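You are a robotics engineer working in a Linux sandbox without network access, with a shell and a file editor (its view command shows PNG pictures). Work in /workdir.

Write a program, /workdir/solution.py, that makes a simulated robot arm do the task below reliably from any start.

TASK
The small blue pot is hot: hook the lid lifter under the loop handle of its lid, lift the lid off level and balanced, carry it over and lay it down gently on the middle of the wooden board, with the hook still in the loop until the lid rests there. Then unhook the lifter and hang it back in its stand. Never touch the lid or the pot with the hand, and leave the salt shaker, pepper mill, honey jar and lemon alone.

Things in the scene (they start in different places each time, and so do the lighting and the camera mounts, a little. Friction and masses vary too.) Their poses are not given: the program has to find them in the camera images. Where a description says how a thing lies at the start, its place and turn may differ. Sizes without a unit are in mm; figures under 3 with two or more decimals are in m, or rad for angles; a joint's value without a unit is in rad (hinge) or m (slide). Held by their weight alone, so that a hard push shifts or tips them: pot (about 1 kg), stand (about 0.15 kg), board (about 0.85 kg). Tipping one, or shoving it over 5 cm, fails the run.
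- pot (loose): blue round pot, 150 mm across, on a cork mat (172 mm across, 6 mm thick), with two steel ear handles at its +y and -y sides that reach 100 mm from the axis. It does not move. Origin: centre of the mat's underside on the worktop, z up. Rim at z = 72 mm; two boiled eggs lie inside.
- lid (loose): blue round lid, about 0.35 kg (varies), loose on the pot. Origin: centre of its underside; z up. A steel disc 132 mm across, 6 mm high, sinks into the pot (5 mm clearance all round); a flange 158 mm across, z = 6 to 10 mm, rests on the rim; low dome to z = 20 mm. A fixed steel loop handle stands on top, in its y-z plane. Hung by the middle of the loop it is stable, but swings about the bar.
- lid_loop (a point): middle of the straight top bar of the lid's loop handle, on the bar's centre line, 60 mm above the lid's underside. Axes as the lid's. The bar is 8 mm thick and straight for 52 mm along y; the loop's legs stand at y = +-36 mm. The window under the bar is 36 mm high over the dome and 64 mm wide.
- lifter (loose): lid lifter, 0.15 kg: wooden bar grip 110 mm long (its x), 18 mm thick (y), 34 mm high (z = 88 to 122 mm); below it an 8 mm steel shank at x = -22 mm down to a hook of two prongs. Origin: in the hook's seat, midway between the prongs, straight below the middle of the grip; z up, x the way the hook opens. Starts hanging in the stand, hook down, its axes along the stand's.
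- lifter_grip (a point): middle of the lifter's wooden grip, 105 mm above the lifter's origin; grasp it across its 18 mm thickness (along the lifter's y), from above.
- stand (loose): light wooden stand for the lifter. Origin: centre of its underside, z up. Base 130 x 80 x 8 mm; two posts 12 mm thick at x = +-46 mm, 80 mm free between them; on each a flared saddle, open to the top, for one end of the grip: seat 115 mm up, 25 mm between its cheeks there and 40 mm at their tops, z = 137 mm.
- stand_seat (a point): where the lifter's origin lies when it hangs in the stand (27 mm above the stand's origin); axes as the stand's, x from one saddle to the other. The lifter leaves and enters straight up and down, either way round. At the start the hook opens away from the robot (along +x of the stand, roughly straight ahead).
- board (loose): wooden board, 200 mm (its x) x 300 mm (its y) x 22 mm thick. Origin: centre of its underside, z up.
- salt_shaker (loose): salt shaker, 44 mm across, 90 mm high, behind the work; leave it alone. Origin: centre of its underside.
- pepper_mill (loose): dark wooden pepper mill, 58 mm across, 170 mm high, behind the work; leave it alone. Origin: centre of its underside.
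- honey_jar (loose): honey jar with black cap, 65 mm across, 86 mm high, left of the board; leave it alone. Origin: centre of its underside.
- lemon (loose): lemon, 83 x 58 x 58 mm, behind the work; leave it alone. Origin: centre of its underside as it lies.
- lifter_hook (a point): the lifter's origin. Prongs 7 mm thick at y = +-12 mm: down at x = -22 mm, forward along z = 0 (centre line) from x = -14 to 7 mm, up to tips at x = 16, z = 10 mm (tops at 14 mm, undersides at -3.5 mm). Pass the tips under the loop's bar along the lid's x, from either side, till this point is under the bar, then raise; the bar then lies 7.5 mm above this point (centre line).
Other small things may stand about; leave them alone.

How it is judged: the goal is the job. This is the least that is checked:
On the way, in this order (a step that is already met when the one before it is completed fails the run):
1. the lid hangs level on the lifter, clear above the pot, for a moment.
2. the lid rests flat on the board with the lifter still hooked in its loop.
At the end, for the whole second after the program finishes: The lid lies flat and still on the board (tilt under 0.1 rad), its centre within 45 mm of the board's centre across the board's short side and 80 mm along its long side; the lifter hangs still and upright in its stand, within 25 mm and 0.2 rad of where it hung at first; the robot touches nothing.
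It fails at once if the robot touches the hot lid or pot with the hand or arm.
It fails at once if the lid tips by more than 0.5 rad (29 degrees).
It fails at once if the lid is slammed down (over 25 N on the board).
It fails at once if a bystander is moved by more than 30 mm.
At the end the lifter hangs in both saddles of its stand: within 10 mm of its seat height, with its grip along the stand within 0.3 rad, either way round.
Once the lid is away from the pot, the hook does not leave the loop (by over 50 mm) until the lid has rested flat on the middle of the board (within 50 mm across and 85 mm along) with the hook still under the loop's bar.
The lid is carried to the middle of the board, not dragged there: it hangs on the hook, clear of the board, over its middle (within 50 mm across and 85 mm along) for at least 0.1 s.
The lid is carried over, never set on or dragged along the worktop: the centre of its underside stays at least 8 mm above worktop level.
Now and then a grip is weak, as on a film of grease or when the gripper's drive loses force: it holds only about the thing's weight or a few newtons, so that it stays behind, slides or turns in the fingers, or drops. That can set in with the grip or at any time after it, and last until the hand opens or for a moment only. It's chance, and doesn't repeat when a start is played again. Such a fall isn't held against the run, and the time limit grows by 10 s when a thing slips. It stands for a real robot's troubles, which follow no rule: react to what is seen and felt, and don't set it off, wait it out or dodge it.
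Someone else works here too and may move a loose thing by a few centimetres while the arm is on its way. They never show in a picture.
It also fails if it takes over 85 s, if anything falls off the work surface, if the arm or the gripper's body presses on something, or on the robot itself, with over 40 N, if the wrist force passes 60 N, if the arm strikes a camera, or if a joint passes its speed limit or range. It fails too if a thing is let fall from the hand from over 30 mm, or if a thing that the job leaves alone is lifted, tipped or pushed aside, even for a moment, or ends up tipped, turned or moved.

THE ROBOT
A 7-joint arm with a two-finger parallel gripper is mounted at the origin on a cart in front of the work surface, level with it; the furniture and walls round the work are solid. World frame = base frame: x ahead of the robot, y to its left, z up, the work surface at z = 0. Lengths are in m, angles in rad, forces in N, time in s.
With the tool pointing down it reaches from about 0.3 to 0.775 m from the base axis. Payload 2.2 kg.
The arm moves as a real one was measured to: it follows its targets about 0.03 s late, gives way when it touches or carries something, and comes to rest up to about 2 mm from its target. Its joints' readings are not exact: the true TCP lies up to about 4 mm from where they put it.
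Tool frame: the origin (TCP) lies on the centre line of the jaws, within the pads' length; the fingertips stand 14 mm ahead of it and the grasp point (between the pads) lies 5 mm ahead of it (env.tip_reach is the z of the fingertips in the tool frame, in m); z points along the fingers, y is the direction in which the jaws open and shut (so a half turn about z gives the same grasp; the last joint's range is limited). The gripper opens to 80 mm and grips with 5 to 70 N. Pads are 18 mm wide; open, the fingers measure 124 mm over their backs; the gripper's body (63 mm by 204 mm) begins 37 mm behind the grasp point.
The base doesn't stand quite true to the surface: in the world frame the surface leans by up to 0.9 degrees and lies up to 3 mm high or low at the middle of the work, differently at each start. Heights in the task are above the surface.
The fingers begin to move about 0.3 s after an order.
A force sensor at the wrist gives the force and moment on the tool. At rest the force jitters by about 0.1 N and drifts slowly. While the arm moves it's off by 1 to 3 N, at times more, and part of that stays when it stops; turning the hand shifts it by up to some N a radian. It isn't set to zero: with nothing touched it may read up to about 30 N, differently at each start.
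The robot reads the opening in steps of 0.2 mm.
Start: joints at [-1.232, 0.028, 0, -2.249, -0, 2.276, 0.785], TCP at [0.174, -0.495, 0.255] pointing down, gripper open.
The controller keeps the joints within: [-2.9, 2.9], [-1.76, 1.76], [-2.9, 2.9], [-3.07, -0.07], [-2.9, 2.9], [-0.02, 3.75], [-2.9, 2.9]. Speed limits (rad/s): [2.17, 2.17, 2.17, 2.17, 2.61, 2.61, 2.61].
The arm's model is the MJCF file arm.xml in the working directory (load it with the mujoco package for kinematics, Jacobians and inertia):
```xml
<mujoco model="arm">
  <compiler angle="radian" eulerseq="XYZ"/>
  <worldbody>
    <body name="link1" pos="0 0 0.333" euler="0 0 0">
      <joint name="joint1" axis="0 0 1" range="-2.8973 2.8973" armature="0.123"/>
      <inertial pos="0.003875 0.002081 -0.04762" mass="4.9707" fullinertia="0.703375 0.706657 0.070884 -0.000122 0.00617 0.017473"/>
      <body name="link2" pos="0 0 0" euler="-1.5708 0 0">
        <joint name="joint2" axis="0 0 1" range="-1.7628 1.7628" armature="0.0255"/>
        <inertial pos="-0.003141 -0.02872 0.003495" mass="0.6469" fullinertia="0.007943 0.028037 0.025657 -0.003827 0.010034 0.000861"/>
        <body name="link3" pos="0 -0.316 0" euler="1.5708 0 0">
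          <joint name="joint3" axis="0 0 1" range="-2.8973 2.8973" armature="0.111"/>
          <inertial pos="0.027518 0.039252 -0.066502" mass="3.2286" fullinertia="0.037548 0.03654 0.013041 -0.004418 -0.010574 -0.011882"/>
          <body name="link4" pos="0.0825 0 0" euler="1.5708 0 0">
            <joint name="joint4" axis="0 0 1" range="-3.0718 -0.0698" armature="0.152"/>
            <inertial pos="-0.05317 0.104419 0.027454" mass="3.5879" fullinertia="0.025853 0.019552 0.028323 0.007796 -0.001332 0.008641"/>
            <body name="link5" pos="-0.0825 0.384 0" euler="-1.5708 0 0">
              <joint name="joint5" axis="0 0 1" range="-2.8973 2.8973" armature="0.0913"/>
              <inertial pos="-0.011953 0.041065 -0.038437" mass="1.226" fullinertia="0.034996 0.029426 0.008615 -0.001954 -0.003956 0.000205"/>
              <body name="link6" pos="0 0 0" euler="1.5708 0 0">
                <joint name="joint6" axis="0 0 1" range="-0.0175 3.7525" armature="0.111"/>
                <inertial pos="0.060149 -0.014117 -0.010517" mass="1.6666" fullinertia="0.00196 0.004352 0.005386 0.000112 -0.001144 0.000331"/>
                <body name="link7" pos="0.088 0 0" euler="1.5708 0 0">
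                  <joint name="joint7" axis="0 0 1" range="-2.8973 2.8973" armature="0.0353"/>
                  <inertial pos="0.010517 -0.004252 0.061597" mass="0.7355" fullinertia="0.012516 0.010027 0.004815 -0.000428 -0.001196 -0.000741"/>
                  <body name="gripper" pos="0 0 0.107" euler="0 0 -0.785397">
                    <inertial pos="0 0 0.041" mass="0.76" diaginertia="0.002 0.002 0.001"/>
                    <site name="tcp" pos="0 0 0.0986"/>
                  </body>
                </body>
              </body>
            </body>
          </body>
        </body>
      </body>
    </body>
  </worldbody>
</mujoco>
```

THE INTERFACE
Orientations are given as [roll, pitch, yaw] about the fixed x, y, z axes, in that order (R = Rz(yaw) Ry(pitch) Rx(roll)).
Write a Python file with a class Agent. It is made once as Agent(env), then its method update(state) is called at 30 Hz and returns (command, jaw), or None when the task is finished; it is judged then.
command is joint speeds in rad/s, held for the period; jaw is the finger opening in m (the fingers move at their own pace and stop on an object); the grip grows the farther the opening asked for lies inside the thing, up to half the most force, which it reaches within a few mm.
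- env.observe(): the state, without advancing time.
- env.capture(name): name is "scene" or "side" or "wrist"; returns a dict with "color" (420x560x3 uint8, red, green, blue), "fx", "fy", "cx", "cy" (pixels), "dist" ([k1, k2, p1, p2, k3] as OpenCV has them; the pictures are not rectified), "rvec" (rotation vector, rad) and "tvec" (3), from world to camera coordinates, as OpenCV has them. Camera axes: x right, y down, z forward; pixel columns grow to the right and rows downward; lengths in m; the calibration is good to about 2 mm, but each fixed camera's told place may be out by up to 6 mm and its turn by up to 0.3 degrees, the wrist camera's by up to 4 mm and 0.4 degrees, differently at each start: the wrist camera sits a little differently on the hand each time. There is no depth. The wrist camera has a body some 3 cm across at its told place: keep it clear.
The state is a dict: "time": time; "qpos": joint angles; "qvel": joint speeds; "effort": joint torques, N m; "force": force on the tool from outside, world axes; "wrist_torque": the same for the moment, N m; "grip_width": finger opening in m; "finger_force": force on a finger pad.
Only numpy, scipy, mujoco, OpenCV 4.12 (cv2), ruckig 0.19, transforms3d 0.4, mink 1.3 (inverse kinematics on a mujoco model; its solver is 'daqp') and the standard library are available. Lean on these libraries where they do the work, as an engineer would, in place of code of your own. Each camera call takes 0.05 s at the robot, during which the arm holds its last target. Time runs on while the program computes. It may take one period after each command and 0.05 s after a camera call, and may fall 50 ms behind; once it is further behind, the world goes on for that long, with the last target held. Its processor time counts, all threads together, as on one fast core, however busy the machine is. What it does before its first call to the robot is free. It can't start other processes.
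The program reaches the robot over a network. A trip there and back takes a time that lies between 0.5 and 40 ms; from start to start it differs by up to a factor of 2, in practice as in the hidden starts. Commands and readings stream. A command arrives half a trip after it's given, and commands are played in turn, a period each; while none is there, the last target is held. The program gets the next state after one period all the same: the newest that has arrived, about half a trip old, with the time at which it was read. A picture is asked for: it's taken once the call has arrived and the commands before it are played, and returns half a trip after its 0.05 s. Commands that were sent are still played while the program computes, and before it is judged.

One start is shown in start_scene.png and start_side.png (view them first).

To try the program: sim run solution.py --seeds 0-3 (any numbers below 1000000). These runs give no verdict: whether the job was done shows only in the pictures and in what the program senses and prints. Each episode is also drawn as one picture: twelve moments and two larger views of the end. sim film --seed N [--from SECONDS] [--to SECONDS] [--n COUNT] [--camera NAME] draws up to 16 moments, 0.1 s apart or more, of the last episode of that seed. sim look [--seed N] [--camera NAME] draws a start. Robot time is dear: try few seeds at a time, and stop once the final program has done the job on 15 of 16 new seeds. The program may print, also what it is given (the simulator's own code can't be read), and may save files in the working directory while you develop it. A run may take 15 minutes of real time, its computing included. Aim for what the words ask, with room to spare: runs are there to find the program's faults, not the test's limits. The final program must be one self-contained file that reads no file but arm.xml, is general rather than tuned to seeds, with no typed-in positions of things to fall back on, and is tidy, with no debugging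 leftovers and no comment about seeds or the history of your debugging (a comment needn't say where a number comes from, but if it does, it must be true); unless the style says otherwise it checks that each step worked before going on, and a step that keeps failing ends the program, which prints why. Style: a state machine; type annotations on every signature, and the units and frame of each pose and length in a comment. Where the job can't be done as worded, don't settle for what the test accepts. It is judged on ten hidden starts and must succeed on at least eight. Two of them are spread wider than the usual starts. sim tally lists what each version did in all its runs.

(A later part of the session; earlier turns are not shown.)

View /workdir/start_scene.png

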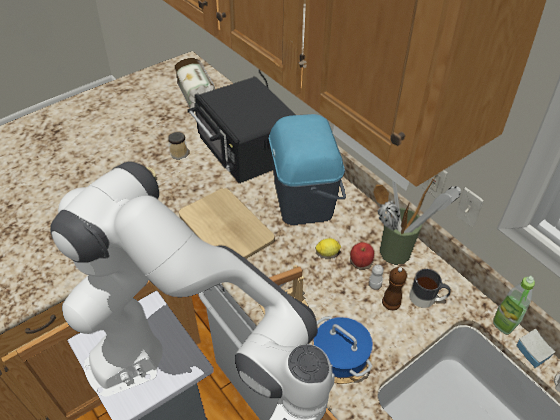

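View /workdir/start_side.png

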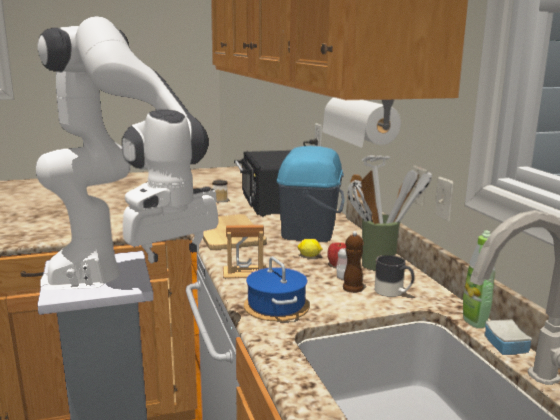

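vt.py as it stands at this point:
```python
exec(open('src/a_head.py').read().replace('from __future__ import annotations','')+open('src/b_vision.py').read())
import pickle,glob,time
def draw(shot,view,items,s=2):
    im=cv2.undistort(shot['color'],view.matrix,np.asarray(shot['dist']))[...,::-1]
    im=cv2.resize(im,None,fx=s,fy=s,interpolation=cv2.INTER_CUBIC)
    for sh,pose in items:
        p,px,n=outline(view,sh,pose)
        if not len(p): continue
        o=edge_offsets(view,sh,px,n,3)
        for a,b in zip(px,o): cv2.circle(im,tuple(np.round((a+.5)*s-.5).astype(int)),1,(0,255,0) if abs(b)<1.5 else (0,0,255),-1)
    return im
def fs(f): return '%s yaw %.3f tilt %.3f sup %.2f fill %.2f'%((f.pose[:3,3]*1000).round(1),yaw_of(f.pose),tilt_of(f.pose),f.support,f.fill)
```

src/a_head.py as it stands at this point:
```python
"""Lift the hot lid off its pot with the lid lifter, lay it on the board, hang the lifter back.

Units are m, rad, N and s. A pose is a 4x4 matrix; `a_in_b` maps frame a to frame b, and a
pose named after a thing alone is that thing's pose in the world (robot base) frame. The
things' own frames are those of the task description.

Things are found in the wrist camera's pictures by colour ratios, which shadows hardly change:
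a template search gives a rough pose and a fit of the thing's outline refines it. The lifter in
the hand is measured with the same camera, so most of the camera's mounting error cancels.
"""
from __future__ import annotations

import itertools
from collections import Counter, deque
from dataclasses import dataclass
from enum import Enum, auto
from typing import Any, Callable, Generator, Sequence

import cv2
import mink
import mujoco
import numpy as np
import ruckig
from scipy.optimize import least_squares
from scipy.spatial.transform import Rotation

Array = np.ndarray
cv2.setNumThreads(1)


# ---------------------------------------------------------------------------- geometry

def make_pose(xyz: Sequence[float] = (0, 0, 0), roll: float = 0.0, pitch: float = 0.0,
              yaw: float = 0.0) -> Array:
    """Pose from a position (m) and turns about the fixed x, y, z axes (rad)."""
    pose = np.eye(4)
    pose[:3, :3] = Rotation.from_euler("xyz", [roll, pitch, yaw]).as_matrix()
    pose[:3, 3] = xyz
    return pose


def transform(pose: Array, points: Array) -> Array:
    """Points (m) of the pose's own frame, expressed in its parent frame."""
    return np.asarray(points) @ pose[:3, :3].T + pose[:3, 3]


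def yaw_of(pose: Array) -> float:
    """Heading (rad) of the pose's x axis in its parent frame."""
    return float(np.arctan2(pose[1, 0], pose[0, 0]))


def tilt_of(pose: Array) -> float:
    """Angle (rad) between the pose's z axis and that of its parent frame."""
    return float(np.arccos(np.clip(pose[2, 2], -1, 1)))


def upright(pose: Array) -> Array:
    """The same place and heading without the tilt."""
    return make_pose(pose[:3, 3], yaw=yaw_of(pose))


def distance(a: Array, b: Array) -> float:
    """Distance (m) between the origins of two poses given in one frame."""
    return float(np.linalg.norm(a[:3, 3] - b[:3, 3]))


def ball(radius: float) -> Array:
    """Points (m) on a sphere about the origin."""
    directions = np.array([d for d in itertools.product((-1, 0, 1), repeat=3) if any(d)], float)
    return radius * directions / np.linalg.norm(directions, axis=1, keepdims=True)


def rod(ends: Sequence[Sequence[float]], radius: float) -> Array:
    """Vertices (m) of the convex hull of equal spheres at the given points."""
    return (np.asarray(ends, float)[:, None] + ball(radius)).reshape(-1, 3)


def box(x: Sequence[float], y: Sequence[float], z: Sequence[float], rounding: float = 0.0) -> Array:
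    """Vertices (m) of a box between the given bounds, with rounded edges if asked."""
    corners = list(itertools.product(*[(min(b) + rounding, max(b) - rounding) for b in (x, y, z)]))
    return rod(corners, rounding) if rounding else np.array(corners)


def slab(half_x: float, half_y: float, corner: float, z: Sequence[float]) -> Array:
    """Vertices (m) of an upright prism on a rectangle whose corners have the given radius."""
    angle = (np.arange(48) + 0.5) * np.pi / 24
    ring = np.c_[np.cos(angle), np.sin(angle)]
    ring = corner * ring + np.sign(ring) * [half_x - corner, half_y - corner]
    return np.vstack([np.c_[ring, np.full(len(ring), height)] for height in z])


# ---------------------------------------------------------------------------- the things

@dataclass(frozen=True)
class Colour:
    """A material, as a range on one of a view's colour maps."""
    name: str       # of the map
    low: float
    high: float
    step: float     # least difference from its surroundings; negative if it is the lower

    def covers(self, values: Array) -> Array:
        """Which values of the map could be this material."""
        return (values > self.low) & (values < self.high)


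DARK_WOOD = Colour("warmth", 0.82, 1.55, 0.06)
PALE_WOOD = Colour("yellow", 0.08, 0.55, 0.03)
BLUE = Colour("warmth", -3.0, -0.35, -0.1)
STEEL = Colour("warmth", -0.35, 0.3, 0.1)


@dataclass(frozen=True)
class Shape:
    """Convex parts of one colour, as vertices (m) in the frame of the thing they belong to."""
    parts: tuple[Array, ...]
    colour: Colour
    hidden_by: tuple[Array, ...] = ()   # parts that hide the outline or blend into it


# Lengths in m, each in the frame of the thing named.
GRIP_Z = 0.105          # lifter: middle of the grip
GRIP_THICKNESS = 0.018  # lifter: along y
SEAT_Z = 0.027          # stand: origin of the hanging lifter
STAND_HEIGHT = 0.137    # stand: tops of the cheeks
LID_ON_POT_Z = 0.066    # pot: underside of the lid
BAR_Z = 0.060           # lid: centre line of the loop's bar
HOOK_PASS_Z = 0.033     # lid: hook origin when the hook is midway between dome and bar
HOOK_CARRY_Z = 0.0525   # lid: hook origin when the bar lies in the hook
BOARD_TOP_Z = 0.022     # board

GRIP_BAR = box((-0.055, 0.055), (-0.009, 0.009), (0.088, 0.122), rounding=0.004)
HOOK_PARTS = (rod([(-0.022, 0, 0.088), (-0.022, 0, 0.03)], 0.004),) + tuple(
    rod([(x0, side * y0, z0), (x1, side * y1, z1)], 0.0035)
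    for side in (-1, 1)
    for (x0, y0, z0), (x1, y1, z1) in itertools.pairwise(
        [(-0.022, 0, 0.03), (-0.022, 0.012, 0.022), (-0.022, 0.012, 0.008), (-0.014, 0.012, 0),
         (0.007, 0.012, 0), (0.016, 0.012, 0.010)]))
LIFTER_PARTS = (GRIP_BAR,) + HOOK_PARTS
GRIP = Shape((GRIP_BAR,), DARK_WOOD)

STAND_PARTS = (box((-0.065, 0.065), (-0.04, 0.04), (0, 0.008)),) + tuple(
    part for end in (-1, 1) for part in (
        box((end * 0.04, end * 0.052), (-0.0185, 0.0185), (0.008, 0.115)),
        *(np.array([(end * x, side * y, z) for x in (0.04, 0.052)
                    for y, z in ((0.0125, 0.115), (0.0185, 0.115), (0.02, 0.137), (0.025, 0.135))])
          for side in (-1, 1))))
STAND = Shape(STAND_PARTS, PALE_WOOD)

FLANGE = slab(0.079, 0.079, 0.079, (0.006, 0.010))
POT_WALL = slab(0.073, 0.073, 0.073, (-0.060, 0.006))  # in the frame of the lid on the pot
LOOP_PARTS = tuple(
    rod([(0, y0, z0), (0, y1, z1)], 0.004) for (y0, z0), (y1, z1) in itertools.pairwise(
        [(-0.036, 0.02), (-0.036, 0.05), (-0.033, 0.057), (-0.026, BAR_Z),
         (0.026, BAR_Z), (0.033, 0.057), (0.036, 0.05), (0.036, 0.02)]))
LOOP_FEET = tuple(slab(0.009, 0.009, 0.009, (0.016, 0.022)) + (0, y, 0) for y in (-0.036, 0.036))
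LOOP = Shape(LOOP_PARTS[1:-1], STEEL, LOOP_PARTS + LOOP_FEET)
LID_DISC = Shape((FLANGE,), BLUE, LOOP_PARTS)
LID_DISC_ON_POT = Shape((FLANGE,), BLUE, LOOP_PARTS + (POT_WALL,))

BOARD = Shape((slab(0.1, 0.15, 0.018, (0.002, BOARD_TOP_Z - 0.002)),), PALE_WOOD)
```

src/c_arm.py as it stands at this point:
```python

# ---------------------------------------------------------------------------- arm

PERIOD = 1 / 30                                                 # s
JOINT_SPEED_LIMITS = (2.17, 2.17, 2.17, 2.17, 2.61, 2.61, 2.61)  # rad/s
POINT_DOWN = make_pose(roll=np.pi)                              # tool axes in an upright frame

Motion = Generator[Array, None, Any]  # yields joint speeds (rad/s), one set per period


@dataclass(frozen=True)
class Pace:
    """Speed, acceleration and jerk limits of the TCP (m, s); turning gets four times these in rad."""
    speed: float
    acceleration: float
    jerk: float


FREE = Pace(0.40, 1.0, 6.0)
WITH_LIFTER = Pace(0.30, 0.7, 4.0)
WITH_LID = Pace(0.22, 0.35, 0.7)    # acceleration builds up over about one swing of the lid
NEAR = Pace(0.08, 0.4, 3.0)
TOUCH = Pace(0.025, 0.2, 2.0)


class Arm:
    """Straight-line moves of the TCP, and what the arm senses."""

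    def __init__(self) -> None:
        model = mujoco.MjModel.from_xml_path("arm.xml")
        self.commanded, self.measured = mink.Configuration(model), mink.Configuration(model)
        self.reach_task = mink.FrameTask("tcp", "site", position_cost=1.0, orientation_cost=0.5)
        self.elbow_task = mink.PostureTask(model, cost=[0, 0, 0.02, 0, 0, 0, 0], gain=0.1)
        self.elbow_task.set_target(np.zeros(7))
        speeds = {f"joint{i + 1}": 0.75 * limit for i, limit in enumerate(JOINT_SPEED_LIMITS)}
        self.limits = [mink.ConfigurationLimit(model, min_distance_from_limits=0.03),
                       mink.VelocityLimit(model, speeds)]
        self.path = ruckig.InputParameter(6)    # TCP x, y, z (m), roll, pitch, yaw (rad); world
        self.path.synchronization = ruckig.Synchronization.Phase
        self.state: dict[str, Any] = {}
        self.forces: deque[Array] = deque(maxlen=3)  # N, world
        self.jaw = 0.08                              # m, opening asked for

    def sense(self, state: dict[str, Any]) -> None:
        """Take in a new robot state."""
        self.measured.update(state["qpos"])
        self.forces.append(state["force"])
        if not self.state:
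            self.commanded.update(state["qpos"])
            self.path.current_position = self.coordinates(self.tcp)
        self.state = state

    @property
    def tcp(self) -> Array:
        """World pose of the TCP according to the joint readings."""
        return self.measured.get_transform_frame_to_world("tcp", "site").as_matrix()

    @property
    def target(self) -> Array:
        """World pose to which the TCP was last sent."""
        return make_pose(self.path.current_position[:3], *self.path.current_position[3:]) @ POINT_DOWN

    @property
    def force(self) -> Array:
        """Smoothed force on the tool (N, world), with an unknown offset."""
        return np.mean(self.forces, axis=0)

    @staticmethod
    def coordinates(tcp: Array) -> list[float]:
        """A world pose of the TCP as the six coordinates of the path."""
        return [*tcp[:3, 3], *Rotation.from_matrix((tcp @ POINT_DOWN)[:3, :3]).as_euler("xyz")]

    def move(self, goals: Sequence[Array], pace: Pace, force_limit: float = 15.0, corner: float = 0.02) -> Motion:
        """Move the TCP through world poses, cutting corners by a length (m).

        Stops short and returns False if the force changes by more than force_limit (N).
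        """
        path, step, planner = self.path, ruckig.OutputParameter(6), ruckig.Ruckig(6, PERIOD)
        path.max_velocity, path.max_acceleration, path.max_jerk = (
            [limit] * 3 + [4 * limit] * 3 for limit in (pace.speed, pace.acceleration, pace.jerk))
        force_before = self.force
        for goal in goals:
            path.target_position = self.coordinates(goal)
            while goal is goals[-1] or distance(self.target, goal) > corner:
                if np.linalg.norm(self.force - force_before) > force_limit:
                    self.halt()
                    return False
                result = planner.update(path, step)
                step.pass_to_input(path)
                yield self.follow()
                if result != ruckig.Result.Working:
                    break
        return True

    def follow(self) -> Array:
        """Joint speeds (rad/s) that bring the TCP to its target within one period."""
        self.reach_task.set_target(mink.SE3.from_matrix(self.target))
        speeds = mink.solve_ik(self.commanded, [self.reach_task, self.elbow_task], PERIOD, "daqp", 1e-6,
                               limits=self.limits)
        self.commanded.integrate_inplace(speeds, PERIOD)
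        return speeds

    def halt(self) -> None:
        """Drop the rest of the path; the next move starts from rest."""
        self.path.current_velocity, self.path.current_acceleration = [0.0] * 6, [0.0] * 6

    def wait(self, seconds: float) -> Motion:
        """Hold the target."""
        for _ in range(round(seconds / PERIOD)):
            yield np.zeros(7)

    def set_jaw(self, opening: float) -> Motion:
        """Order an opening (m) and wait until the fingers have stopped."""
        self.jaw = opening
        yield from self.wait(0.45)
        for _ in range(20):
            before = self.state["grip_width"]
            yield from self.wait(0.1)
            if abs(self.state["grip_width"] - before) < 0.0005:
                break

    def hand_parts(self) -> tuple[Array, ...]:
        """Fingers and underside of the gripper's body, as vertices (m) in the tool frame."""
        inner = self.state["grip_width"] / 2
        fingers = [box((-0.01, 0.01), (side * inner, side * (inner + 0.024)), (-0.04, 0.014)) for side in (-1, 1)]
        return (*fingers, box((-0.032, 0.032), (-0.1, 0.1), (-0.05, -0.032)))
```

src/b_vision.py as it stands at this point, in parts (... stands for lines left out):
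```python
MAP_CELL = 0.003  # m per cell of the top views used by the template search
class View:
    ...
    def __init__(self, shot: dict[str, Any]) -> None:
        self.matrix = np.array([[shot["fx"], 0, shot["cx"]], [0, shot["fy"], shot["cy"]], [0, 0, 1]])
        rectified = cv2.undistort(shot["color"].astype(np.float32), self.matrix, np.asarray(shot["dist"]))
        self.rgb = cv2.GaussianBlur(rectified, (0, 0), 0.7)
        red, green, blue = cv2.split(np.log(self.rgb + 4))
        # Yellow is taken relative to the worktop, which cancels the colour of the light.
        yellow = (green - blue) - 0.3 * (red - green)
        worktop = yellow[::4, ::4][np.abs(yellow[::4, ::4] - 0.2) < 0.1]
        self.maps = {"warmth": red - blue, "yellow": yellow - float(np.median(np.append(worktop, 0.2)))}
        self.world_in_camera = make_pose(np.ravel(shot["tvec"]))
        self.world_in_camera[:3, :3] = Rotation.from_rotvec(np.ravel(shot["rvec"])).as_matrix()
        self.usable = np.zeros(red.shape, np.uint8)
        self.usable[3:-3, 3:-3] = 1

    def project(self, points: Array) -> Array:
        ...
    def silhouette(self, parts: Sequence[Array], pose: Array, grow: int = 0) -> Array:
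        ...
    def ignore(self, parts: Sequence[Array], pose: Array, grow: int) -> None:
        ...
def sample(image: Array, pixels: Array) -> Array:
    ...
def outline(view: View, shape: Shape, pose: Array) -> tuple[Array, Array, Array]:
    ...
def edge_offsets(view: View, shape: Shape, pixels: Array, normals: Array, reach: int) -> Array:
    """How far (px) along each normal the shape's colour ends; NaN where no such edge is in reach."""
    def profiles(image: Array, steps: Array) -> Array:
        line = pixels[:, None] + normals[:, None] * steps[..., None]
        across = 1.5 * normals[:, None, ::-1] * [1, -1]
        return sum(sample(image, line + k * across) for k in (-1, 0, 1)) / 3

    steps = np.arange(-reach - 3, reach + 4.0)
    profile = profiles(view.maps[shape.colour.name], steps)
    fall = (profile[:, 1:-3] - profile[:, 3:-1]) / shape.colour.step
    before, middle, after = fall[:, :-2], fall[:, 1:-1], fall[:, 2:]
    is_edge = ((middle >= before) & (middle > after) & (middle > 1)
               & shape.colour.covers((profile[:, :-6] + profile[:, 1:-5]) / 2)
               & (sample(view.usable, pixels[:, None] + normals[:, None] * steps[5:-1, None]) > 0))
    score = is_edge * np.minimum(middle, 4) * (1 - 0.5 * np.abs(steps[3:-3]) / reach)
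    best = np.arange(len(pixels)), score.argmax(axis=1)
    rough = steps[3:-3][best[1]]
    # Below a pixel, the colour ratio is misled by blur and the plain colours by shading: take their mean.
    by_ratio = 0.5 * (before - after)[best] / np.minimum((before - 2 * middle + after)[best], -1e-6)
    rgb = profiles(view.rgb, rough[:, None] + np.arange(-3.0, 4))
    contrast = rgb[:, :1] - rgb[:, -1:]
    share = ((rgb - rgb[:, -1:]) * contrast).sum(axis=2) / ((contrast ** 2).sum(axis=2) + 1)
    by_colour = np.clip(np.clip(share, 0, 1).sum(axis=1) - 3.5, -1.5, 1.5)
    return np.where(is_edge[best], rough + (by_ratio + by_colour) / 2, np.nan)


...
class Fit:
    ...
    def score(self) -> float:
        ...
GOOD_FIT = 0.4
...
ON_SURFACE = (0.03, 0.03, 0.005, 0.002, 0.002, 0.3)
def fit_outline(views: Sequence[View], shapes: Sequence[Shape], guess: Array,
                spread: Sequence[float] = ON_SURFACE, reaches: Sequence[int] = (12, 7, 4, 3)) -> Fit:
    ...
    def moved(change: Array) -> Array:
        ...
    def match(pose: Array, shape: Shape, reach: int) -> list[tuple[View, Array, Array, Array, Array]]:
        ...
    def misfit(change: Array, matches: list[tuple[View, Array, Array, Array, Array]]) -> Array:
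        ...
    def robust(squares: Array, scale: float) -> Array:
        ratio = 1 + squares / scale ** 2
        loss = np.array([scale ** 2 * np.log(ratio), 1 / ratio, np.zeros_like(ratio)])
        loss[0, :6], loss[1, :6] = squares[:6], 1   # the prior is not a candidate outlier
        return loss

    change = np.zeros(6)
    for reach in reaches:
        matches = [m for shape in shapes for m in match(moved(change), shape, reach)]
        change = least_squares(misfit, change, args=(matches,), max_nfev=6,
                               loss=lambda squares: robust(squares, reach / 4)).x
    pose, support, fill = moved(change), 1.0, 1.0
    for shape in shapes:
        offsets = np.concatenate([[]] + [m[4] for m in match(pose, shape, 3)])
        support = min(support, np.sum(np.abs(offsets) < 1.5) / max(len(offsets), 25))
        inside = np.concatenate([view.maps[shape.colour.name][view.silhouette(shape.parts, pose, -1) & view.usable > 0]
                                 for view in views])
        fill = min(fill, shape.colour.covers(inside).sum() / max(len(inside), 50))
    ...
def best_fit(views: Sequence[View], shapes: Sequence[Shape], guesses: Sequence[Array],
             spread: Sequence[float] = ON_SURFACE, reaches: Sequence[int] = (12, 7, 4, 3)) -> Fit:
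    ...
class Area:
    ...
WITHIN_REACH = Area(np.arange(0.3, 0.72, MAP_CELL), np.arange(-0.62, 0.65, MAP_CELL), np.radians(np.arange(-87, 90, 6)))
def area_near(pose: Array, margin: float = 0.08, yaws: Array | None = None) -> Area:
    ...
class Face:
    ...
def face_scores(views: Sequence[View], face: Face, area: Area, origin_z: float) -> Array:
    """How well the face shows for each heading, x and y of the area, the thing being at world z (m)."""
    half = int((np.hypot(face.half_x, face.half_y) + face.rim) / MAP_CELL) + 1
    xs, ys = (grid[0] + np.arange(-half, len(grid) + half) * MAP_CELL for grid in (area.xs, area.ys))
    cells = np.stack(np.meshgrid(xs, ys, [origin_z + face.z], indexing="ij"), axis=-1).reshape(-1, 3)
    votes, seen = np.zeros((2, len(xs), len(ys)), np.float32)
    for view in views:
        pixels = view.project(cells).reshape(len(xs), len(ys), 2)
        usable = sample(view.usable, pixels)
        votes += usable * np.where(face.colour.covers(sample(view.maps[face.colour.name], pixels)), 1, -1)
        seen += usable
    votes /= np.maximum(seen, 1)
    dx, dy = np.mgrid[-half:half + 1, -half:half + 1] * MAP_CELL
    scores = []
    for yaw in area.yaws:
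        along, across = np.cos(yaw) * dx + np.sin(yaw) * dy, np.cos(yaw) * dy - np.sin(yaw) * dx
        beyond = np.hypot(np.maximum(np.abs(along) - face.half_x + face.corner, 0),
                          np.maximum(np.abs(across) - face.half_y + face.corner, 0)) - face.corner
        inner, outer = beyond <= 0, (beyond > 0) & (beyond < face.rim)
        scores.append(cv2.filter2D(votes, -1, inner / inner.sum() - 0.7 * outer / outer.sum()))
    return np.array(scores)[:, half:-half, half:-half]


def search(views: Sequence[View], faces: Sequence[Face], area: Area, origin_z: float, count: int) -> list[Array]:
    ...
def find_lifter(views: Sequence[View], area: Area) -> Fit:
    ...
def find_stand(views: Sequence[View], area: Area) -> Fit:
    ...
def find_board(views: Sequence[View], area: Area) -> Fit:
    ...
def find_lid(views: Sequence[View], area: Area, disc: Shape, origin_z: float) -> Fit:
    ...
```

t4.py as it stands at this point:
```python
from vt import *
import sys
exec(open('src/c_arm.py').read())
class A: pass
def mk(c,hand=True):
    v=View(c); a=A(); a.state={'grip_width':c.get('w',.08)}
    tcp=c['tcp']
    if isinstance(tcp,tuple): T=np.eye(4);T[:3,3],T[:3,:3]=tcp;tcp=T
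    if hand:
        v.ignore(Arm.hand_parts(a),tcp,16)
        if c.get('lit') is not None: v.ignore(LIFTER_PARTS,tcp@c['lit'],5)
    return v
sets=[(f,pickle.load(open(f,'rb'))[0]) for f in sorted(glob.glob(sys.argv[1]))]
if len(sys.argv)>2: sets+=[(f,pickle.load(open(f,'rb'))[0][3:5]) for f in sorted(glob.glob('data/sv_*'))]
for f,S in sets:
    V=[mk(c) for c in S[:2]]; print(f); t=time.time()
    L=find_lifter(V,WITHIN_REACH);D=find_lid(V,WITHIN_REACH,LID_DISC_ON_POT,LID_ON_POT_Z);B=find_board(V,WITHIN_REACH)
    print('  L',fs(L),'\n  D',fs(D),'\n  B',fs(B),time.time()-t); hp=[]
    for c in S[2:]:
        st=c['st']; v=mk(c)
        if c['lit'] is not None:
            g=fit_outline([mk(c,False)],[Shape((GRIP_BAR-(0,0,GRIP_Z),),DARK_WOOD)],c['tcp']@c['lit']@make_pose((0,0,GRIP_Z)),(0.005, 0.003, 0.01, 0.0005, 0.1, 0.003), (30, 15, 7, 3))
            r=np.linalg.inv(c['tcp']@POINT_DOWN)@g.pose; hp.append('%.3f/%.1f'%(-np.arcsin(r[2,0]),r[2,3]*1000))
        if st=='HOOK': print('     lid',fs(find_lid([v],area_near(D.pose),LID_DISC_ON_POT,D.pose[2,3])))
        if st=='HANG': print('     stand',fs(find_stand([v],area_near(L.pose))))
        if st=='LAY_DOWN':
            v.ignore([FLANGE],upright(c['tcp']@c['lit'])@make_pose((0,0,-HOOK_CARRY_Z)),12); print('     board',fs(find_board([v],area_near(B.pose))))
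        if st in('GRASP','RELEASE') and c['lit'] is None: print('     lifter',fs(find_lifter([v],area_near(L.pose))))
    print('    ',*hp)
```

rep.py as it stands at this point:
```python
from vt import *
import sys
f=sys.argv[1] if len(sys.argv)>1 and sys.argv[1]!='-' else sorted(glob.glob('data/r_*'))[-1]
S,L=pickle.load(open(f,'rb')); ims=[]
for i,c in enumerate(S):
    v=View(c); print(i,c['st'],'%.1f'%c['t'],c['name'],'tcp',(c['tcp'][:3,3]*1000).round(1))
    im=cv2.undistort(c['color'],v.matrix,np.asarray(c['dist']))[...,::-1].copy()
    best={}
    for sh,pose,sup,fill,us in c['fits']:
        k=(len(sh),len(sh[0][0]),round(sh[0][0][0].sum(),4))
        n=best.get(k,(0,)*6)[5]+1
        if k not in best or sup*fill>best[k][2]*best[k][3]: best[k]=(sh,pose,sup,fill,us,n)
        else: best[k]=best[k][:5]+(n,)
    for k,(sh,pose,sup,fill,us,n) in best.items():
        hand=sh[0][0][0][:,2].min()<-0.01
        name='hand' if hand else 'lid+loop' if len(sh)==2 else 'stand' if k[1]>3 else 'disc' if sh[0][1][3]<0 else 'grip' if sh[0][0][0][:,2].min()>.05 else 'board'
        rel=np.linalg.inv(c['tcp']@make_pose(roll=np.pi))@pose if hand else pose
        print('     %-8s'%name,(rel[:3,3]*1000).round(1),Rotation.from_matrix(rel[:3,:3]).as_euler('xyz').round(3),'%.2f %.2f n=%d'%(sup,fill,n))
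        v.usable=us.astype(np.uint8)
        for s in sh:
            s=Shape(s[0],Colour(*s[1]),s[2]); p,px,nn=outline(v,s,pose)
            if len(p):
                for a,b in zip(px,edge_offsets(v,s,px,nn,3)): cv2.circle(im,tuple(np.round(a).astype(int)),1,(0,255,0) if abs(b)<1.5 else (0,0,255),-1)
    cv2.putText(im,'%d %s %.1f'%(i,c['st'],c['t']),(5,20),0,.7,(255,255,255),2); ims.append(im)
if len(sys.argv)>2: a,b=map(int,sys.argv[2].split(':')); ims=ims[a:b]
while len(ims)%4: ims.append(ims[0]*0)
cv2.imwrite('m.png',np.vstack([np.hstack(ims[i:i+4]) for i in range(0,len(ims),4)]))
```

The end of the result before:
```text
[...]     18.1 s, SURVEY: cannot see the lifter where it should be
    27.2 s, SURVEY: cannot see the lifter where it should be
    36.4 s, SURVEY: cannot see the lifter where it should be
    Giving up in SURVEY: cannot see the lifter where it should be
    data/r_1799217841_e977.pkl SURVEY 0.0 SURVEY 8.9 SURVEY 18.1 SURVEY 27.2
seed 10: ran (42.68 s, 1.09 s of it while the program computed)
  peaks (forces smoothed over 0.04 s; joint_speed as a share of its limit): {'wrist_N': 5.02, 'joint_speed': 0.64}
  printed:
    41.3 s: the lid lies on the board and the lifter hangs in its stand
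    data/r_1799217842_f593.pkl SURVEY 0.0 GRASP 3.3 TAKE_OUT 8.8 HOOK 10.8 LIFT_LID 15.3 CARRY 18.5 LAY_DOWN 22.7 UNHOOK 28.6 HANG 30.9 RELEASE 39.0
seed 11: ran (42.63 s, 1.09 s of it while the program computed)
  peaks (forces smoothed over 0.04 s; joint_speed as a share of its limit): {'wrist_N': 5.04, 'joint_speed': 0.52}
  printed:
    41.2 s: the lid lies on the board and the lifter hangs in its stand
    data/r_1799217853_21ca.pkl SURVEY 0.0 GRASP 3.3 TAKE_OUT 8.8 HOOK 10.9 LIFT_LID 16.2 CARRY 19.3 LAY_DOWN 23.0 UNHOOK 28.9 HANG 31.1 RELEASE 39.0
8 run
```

```bash
cd /workdir; python rep.py data/r_1799217801_c968.pkl 3:11 | head -26; cp m.png a.png; python rep.py data/r_1799217841_e977.pkl 0:4 | head -20;  python -c "
import cv2,numpy as np
cv2.imwrite('m.png',np.vstack([cv2.imread(x+'.png') for x in 'am']))"
```

View /workdir/m.png

```text
0 SURVEY 1.5 wrist tcp [ 399.5 -280.2  419.5]
1 SURVEY 3.3 wrist tcp [400.  120.1 419.7]
     grip     [422.4 -77.7  25.2] [ 0.     0.001 -0.187] 0.86 0.89 n=1
     board    [421.2 332.7  -1.9] [-0.     0.001  0.06 ] 0.99 1.00 n=1
     disc     [ 481.  -317.9   59.9] [-0.     0.     0.009] 1.00 0.94 n=1
     lid+loop [ 481.3 -317.8   59.9] [0.    0.003 0.214] 0.96 0.94 n=1
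2 GRASP 5.1 wrist tcp [392.9 -72.  236.1]
     grip     [421.6 -80.   25.7] [-0.002  0.    -0.193] 0.88 1.00 n=1
3 GRASP 6.1 wrist tcp [421.7 -79.9 176.7]
     grip     [424.8 -81.4  23.1] [ 0.    -0.    -0.192] 0.90 1.00 n=1
4 GRASP 7.2 wrist tcp [424.5 -80.9 133.7]
     grip     [425.8 -81.9  25.4] [-0.     0.    -0.188] 0.85 0.99 n=1
5 GRASP 8.1 wrist tcp [424.5 -81.1 133.7]
     hand     [ 0.6  2.8 -2.4] [ 0.001  0.189 -0.001] 0.86 1.00 n=1
6 TAKE_OUT 8.8 wrist tcp [424.1 -81.  143.9]
     hand     [ 0.8  2.9 -2.3] [ 0.001  0.185 -0.001] 0.85 1.00 n=1
7 TAKE_OUT 10.1 wrist tcp [424.  -81.3 281.9]
     hand     [-3.8  2.8 -1.9] [ 0.001  0.175 -0.001] 0.95 1.00 n=1
8 HANG 11.2 wrist tcp [ 373.5 -155.9  296.8]
     hand     [-3.7  2.8 -1.9] [0.001 0.169 0.   ] 0.85 1.00 n=1
     stand    [421.9 -77.7  -3.9] [ 0.     0.003 -0.198] 0.91 0.99 n=1
9 HANG 12.3 wrist tcp [424.4 -80.8 281.5]
     hand     [-3.8  2.8 -1.8] [ 0.001  0.176 -0.001] 0.95 1.00 n=1
     stand    [419.7 -78.3  -6.4] [ 0.     0.    -0.194] 1.00 1.00 n=1
10 RELEASE 17.1 wrist tcp [391.2 -71.8 234.2]
     grip     [423.  -76.7  25.1] [ 0.     0.    -0.196] 0.98 1.00 n=1
0 SURVEY 1.5 wrist tcp [ 399.5 -280.2  419.5]
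1 SURVEY 3.3 wrist tcp [400.  120.1 419.7]
     grip     [450.7  29.5  25.1] [ 0.    -0.     0.524] 0.50 0.74 n=3
     board    [443.6 364.6  -4.7] [-0.001  0.001 -0.052] 0.96 1.00 n=1
     disc     [ 541.5 -262.9   62.5] [ 0.    -0.    -0.043] 0.94 0.95 n=1
     lid+loop [ 541.8 -263.    62.9] [ 0.     0.004 -0.174] 0.94 0.95 n=1
2 SURVEY 5.3 wrist tcp [400.6 380.4 419.7]
     grip     [450.7  29.5  25.1] [ 0.    -0.     0.524] 0.50 0.74 n=3
     board    [442.8 362.8  -3.3] [-0.     0.    -0.053] 0.89 1.00 n=1
     disc     [ 541.5 -262.9   62.5] [ 0.    -0.    -0.043] 0.94 0.95 n=1
     lid+loop [ 541.8 -263.    62.9] [ 0.     0.004 -0.174] 0.94 0.95 n=1
3 SURVEY 8.8 wrist tcp [ 400.6 -450.3  419.3]
     grip     [450.7  29.5  25.1] [ 0.    -0.     0.524] 0.50 0.74 n=3
     board    [442.8 362.8  -3.3] [-0.     0.    -0.053] 0.89 1.00 n=1
     disc     [ 541.6 -262.8   63.4] [ 0.001 -0.     0.046] 0.96 0.94 n=1
     lid+loop [ 542.  -262.9   63.9] [ 0.     0.005 -0.172] 0.96 0.94 n=1
4 SURVEY 10.7 wrist tcp [ 399.6 -279.8  420.2]
5 SURVEY 12.5 wrist tcp [400.  120.1 419.7]
     grip     [450.5  29.4  25. ] [ 0.    -0.     0.522] 0.47 0.73 n=3
     board    [443.6 364.6  -4.7] [-0.001  0.001 -0.052] 0.96 1.00 n=1
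```

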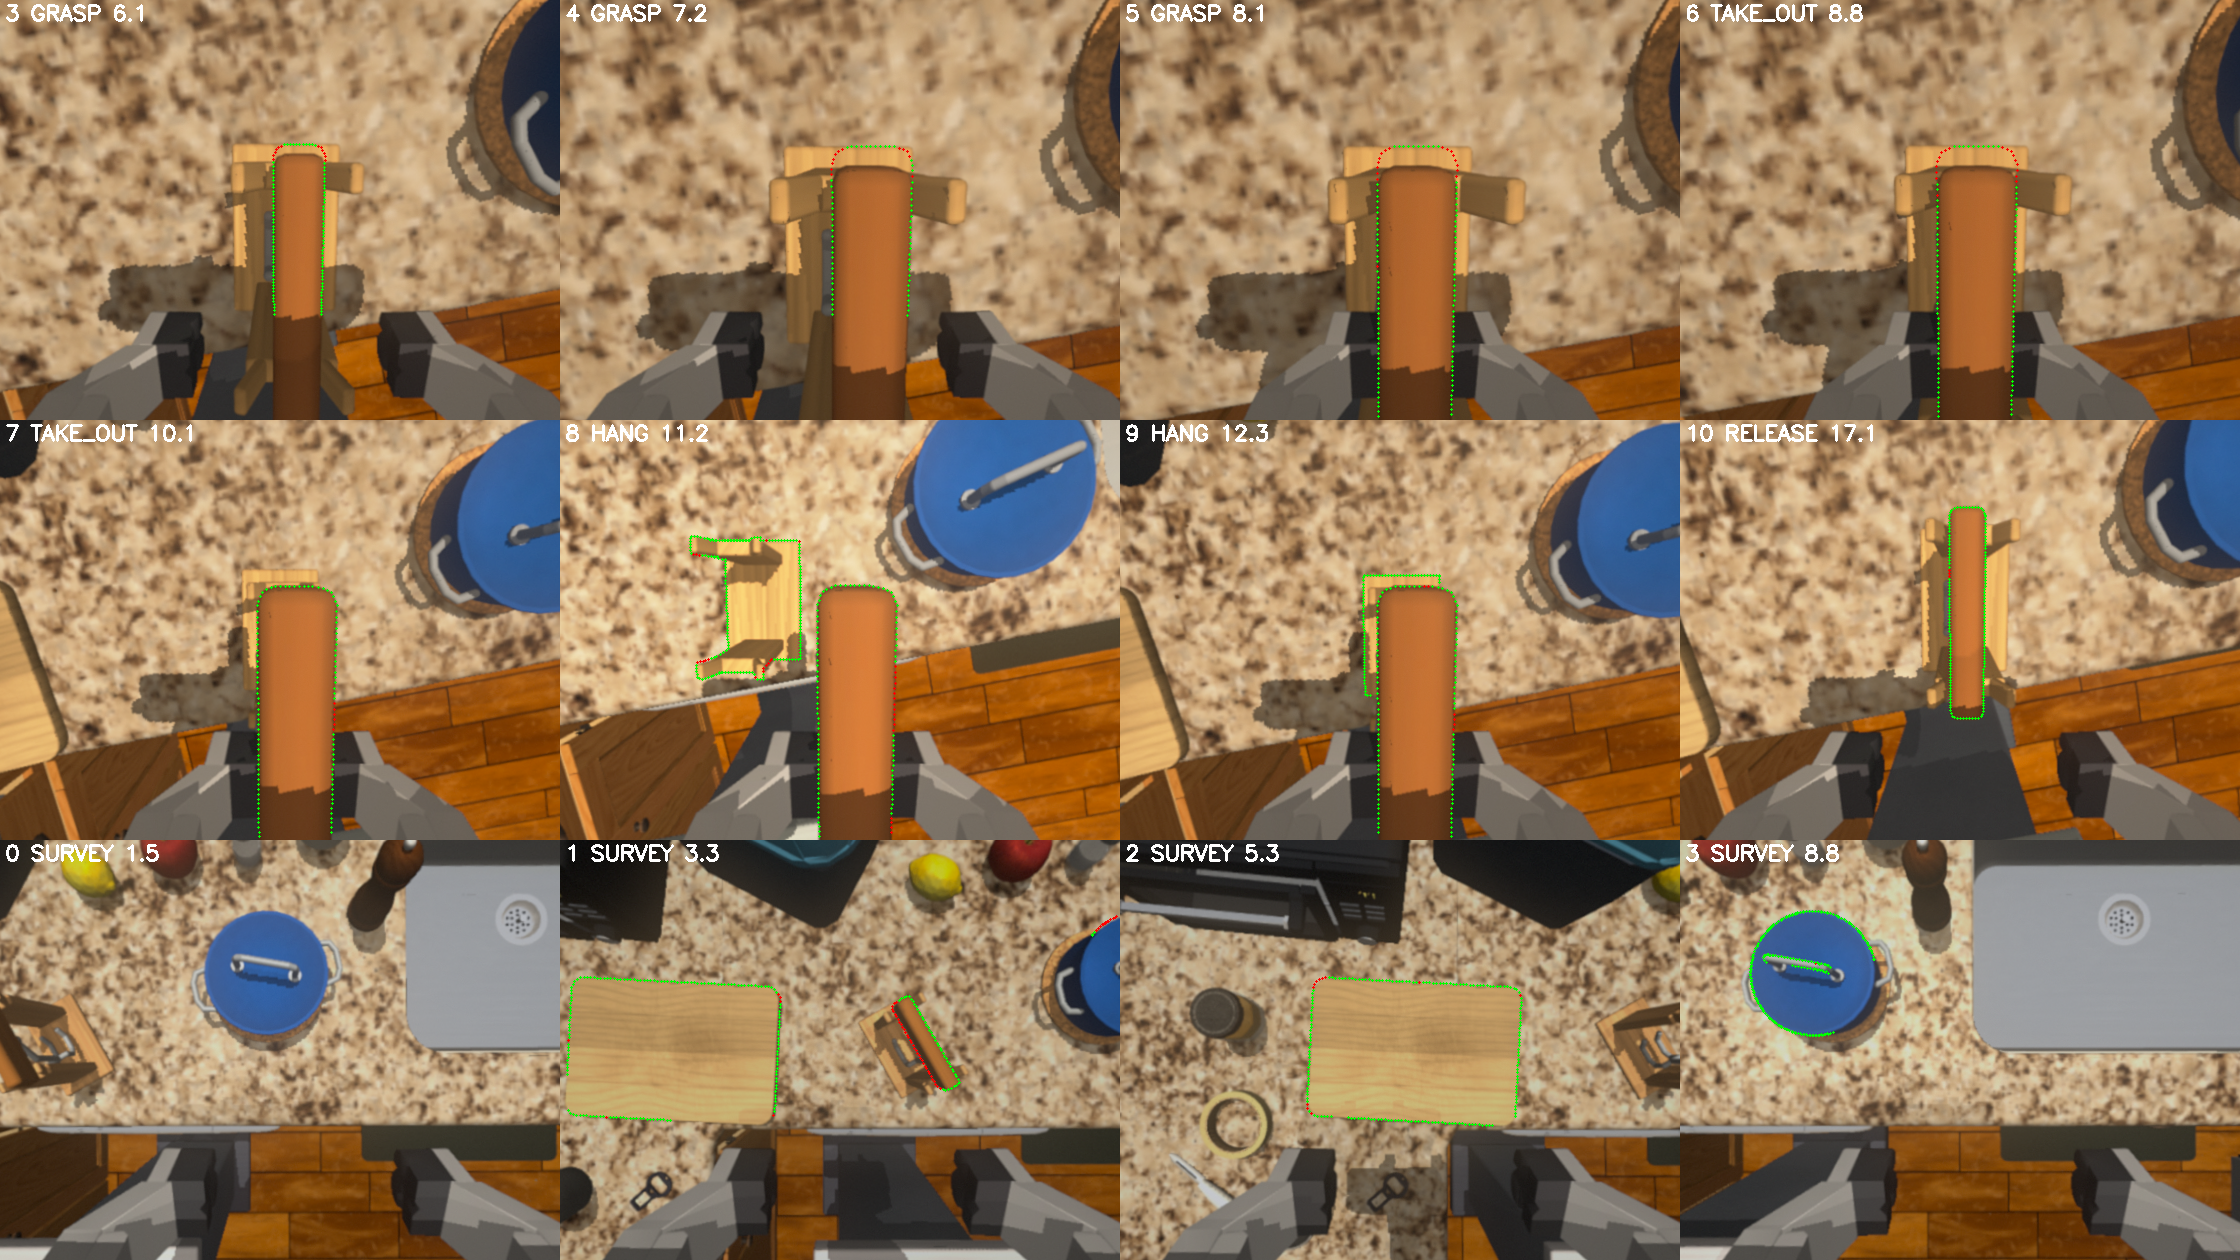

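```bash
cd /workdir; cat > t5.py <<'E'
from vt import *
fl=sorted(glob.glob('data/r_*'))+sorted(glob.glob('old/r_*'))
sets=[pickle.load(open(f,'rb'))[0][:2] for f in fl]+[pickle.load(open(f,'rb'))[0][3:5] for f in sorted(glob.glob('data/sv_*'))[1:2]]
for S in sets:
    V=[View(c) for c in S]
    for v in V: v.usable[290:]=0
    Lf=find_lifter(V,WITHIN_REACH); st=Lf.pose@make_pose((0,0,-SEAT_Z))
    print([np.percentile(v.rgb.reshape(-1,3),1,axis=0).round() for v in V],end=' ')
    for k in (0,.7,1):
        G=[];T=[]
        for v in V:
            d=np.percentile(v.rgb.reshape(-1,3),1,axis=0)
            Lg=np.log(np.maximum(v.rgb-k*d,0)+4); w=Lg[...,0]-Lg[...,2]; w-=np.median(w[np.abs(v.maps['yellow'])<.06])
            G.append(w[(v.silhouette([GRIP_BAR],Lf.pose,-2)&v.usable)>0]);T.append(w[(v.silhouette(STAND_PARTS,st,-2)&v.usable&(1-v.silhouette(LIFTER_PARTS,Lf.pose,3)))>0])
        print('|',np.percentile(np.concatenate(G),[10,50,90]).round(2),np.percentile(np.concatenate(T),[10,90]).round(2),end='')
    print()
E
python t5.py
```

```text
[array([23., 22.,  1.], dtype=float32), array([11., 13.,  2.], dtype=float32)] | [0.71 0.84 0.86] [0.18 0.34]| [0.55 0.85 0.88] [0.13 0.34]| [0.45 0.85 0.88] [0.07 0.34]
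[array([19., 18.,  0.], dtype=float32), array([10., 11.,  0.], dtype=float32)] | [0.67 0.78 0.8 ] [0.3  0.41]| [0.49 0.76 0.8 ] [0.26 0.42]| [0.38 0.75 0.8 ] [0.19 0.42]
[array([23., 21.,  4.], dtype=float32), array([10., 10.,  7.], dtype=float32)] | [0.54 0.71 0.73] [0.19 0.36]| [0.5  0.73 0.75] [0.12 0.38]| [0.48 0.74 0.77] [0.09 0.38]
[array([36., 31.,  0.], dtype=float32), array([22., 20.,  1.], dtype=float32)] | [0.34 0.68 0.83] [0.25 0.38]| [0.24 0.64 0.83] [0.18 0.4 ]| [0.18 0.63 0.83] [0.14 0.41]
[array([20., 20.,  1.], dtype=float32), array([15., 14.,  2.], dtype=float32)] | [0.72 0.83 0.86] [0.12 0.39]| [0.65 0.84 0.87] [0.12 0.39]| [0.61 0.84 0.88] [0.12 0.39]
[array([39., 33.,  2.], dtype=float32), array([19., 17.,  7.], dtype=float32)] | [0.37 0.65 0.74] [0.25 0.37]| [0.11 0.66 0.78] [0.04 0.4 ]| [-0.14  0.66  0.8 ] [-0.12  0.4 ]
[array([32., 29.,  0.], dtype=float32), array([20., 20.,  0.], dtype=float32)] | [0.67 0.76 0.77] [0.33 0.39]| [0.48 0.76 0.78] [0.23 0.4 ]| [0.36 0.76 0.78] [0.16 0.41]
[array([25., 25.,  0.], dtype=float32), array([19., 18.,  0.], dtype=float32)] | [0.76 0.77 0.79] [0.31 0.37]| [0.75 0.78 0.79] [0.18 0.37]| [0.75 0.78 0.79] [0.11 0.38]
[array([30., 29.,  1.], dtype=float32), array([19., 19.,  1.], dtype=float32)] | [0.69 0.72 0.73] [0.3  0.34]| [0.66 0.71 0.73] [0.22 0.37]| [0.63 0.71 0.73] [0.17 0.38]
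[array([23., 21.,  4.], dtype=float32), array([10., 10.,  7.], dtype=float32)] | [0.54 0.71 0.73] [0.19 0.36]| [0.5  0.73 0.75] [0.12 0.38]| [0.48 0.74 0.77] [0.09 0.38]
[array([20., 20.,  0.], dtype=float32), array([14., 13.,  0.], dtype=float32)] | [0.74 0.78 0.8 ] [0.34 0.38]| [0.68 0.79 0.81] [0.32 0.39]| [0.64 0.79 0.81] [0.3 0.4]
[array([33., 32.,  0.], dtype=float32), array([18., 20.,  0.], dtype=float32)] | [0.56 0.7  0.73] [0.22 0.31]| [0.28 0.69 0.73] [0.15 0.3 ]| [0.09 0.69 0.73] [0.07 0.31]
[array([23., 22.,  1.], dtype=float32), array([11., 13.,  2.], dtype=float32)] | [0.71 0.84 0.86] [0.18 0.34]| [0.55 0.85 0.88] [0.13 0.34]| [0.45 0.85 0.88] [0.07 0.34]
[array([19., 17.,  0.], dtype=float32), array([8., 8., 0.], dtype=float32)] | [0.76 0.77 0.78] [-0.61  0.36]| [0.74 0.77 0.78] [-0.63  0.33]| [0.74 0.77 0.79] [-0.64  0.32]
[array([34., 31.,  0.], dtype=float32), array([38., 32.,  3.], dtype=float32)] | [0.46 0.62 0.75] [0.26 0.35]| [0.27 0.48 0.73] [0.08 0.37]| [0.05 0.37 0.71] [-0.05  0.38]
```

```bash
cd /workdir; python - <<'E'
def rep(a,b):
    global s
    assert a in s,a
    s=s.replace(a,b)
s=open('src/a_head.py').read()
a=s.index("    name: str       # of the map"); b=s.index("@dataclass(frozen=True)\nclass Shape")
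s=s[:a]+'''    name: str       # of the map
    low: float
    high: float
    doubt: float    # width of the band inside each bound where it may be something else
    step: float     # least difference from its surroundings; negative if it is the lower

    def likeness(self, values: Array) -> Array:
        """How surely (0 to 1) values of the map are this material."""
        return np.clip(np.minimum(values - self.low, self.high - values) / self.doubt, 0, 1)


DARK_WOOD = Colour("warmth", 0.28, 1.3, 0.3, 0.05)
PALE_WOOD = Colour("yellow", 0.05, 0.6, 0.05, 0.025)
BLUE = Colour("warmth", -3.5, -0.55, 0.25, -0.1)
STEEL = Colour("warmth", -0.85, -0.05, 0.15, 0.08)


'''+s[b:]
open('src/a_head.py','w').write(s)
s=open('src/b_vision.py').read()
a=s.index("        # Yellow is taken"); b=s.index("        self.world_in_camera = ")
s=s[:a]+'''        warmth, yellow = red - blue, (green - blue) - 0.3 * (red - green)
        # Both maps are taken relative to the worktop, which cancels the colour of the light.
        worktop = (np.abs(yellow - 0.2) < 0.1) & (np.abs(warmth - 0.4) < 0.2)
        self.maps = {"warmth": warmth - float(np.median(np.append(warmth[worktop][::16], 0.4))),
                     "yellow": yellow - float(np.median(np.append(yellow[worktop][::16], 0.2)))}
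'''+s[b:]
rep('''    is_edge = ((middle >= before) & (middle > after) & (middle > 1)
               & shape.colour.covers((profile[:, :-6] + profile[:, 1:-5]) / 2)
''','''    likeness = shape.colour.likeness((profile[:, :-6] + profile[:, 1:-5]) / 2)
    is_edge = ((middle >= before) & (middle > after) & (middle > 1) & (likeness > 0)
''')
rep("score = is_edge * np","score = is_edge * likeness ** 2 * np")
rep("shape.colour.covers(inside)","shape.colour.likeness(inside)")
rep("np.where(face.colour.covers(sample(view.maps[face.colour.name], pixels)), 1, -1)","(2 * face.colour.likeness(sample(view.maps[face.colour.name], pixels)) - 1)")
open('src/b_vision.py','w').write(s)
E
sed -i 's/sh\[0\]\[1\]\[3\]<0/sh[0][1][-1]<0/' rep.py
cat > t6.py <<'E'
from vt import *
import sys
from multiprocessing import Pool
exec(open('src/c_arm.py').read())
class A: pass
def aug(im,k):
    im=im.astype('f4')
    if k==1: im=im*.85+np.linspace(28,8,420)[:,None,None]*np.array([1,1,1.05])
    if k==2: im=im*[1.07,1,.92]
    if k==3: im=im*[.93,1,1.08]*.65+np.random.default_rng(0).normal(0,2,im.shape)
    if k==4: im=im*1.25
    return np.clip(im,0,255).astype('u1')
def mk(c,k,hand=True):
    v=View(dict(c,color=aug(c['color'],k))); a=A(); a.state={'grip_width':c['w']}
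    if hand:
        v.ignore(Arm.hand_parts(a),c['tcp'],16)
        if c.get('lit') is not None: v.ignore(LIFTER_PARTS,c['tcp']@c['lit'],5)
    return v
def one(f):
    S=pickle.load(open(f,'rb'))[0][:24]; out=[]; ref={}
    for k in range(5):
        R={}
        V=[mk(c,k) for c in S[:2]]
        L=R['L']=find_lifter(V,WITHIN_REACH);D=R['D']=find_lid(V,WITHIN_REACH,LID_DISC_ON_POT,LID_ON_POT_Z);B=R['B']=find_board(V,WITHIN_REACH)
        for i,c in enumerate(S):
            st=c['st']
            if st=='SURVEY' or c['name']!='wrist' or '425044' in f: continue
            v=mk(c,k)
            if c['lit'] is not None:
                R['hand%d'%i]=fit_outline([mk(c,k,False)],[Shape((GRIP_BAR-(0,0,GRIP_Z),),DARK_WOOD)],c['tcp']@c['lit']@make_pose((0,0,GRIP_Z)),(0.005, 0.003, 0.01, 0.0005, 0.1, 0.003), (30, 15, 7, 3))
            if st=='HOOK' and c['tcp'][0,3]<D.pose[0,3]-.03: R['lid%d'%i]=find_lid([v],area_near(D.pose),LID_DISC_ON_POT,D.pose[2,3])
            if st=='HANG': R['stand%d'%i]=find_stand([v],area_near(L.pose))
            if st=='LAY_DOWN':
                v.ignore([FLANGE],upright(c['tcp']@c['lit'])@make_pose((0,0,-HOOK_CARRY_Z)),12); R['board%d'%i]=find_board([v],area_near(B.pose))
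            if st in('GRASP','RELEASE') and c['lit'] is None: R['lifter%d'%i]=find_lifter([v],area_near(L.pose))
        if k==0:
            ref=R; h=[np.linalg.inv(S[int(n[4:])]['tcp']@POINT_DOWN)@r.pose for n,r in R.items() if n[:4]=='hand']
            if h: out.append('  hand pitch range %.3f  xyz range %s'%(np.ptp([x[2,0] for x in h]),(np.ptp([x[:3,3] for x in h],axis=0)*1000).round(1)))
        bad=['%s(%.2f,%.0fmm,%.2f)'%(n,r.score,distance(r.pose,ref[n].pose)*1000,tilt_of(np.linalg.inv(r.pose)@ref[n].pose)) for n,r in R.items() if n in ref and( r.score<.5 or distance(r.pose,ref[n].pose)>(.002 if n[:4]=='hand' else .006) or tilt_of(np.linalg.inv(r.pose)@ref[n].pose)>.04)]
        if bad: out.append('  aug%d '%k+' '.join(bad))
    return f+'\n'+'\n'.join(out)
if __name__=='__main__':
    for r in Pool(4).map(one,[f for g in sys.argv[1:] for f in sorted(glob.glob(g))]): print(r)
E
OMP_NUM_THREADS=1 python t6.py 'data/r_*' 'old/r_*'
```

```text
data/r_1799217801_304f.pkl
  hand pitch range 0.008  xyz range [0.1 0.1 0.2]
  aug1 L(0.29,1mm,0.00)
  aug2 L(0.46,137mm,0.00) D(0.34,0mm,0.00) B(0.24,166mm,0.00) lifter2(0.03,38mm,0.00) lifter3(0.01,29mm,0.00) lifter4(0.00,38mm,0.00) board12(0.11,193mm,0.00) board13(0.12,173mm,0.00) board14(0.11,171mm,0.00) board15(0.09,30mm,0.00) stand17(0.12,40mm,0.00) stand18(0.15,41mm,0.00) lifter19(0.08,58mm,0.00)
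data/r_1799217801_6e74.pkl
  hand pitch range 0.026  xyz range [0.2 0.1 0.7]
  aug1 L(0.28,1mm,0.00) hand15(0.44,0mm,0.00) hand16(0.32,0mm,0.00)
data/r_1799217801_85e4.pkl
  hand pitch range 0.013  xyz range [0.2 0.1 0.2]
  aug1 L(0.41,0mm,0.00) hand16(0.40,0mm,0.00)
data/r_1799217801_c968.pkl
  hand pitch range 0.025  xyz range [0.6 0.1 2. ]
  aug1 L(0.39,0mm,0.00) lifter2(0.72,12mm,0.00) lifter4(0.77,6mm,0.00) lifter10(0.86,10mm,0.00) lifter11(0.82,11mm,0.00)
  aug2 D(0.47,0mm,0.00) B(0.27,108mm,0.00)
data/r_1799217841_e205.pkl
  hand pitch range 0.024  xyz range [0.2 0.1 0.4]
  aug2 L(0.38,14mm,0.00) B(0.30,756mm,0.00) hand6(0.77,3mm,0.01) board12(0.00,824mm,0.00) board13(0.00,822mm,0.00) board14(0.00,835mm,0.00) board15(0.00,834mm,0.00) stand17(0.30,38mm,0.00) stand18(0.09,78mm,0.00)
data/r_1799217841_e977.pkl
  aug1 L(0.34,351mm,0.00)
  aug3 L(0.45,0mm,0.00)
data/r_1799217842_f593.pkl
  hand pitch range 0.026  xyz range [0.3 0.2 0.4]
  aug1 L(0.50,1mm,0.00)
  aug2 L(0.49,56mm,0.00) lifter2(0.25,25mm,0.00) board12(0.14,111mm,0.00) stand17(0.52,91mm,0.00) stand18(0.14,91mm,0.00) lifter19(0.23,6mm,0.00)
data/r_1799217853_21ca.pkl
  hand pitch range 0.008  xyz range [0.2 0.1 0.3]
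  aug1 L(0.79,8mm,0.00) board13(1.00,15mm,0.00)
  aug2 board13(1.00,15mm,0.00)
  aug3 board13(0.99,15mm,0.00)
  aug4 board15(0.70,7mm,0.00)
old/r_1799217360688.pkl
  hand pitch range 0.003  xyz range [0.2 0.2 0.3]
  aug1 hand12(0.49,0mm,0.00) hand13(0.30,0mm,0.00) hand14(0.29,0mm,0.00) stand15(0.44,1mm,0.00)
  aug3 board13(0.00,76mm,0.00)
old/r_1799217425044.pkl
  aug1 L(0.41,0mm,0.00)
old/r_1799217425106.pkl
  hand pitch range 0.023  xyz range [0.2 0.1 0.4]
old/r_1799217425117.pkl
  hand pitch range 0.027  xyz range [ 2.4  0.1 11.8]
  aug1 L(0.13,11mm,0.00) lifter2(0.39,0mm,0.00) lifter3(0.41,1mm,0.00) hand4(0.50,0mm,0.02) hand5(0.43,0mm,0.01) lifter6(0.45,0mm,0.00) lifter7(0.44,0mm,0.00) lifter8(0.38,1mm,0.00) hand9(0.49,0mm,0.02) hand13(0.50,5mm,0.02) hand17(0.45,0mm,0.00) hand18(0.42,0mm,0.00) hand19(0.34,0mm,0.00) hand21(0.49,0mm,0.01) lifter22(0.45,0mm,0.00)
old/r_1799217450567.pkl
  hand pitch range 0.010  xyz range [0.1 0.1 0.3]
  aug1 L(0.29,1mm,0.00)
  aug2 L(0.46,137mm,0.00) D(0.34,0mm,0.00) B(0.24,166mm,0.00) lifter2(0.04,40mm,0.00) lifter3(0.02,28mm,0.00) board11(0.13,210mm,0.00) board12(0.13,175mm,0.00) board13(0.07,171mm,0.00) board14(0.15,153mm,0.00) board15(0.13,172mm,0.00)
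old/r_1799217460542.pkl
  hand pitch range 0.009  xyz range [1.  0.1 3. ]
```

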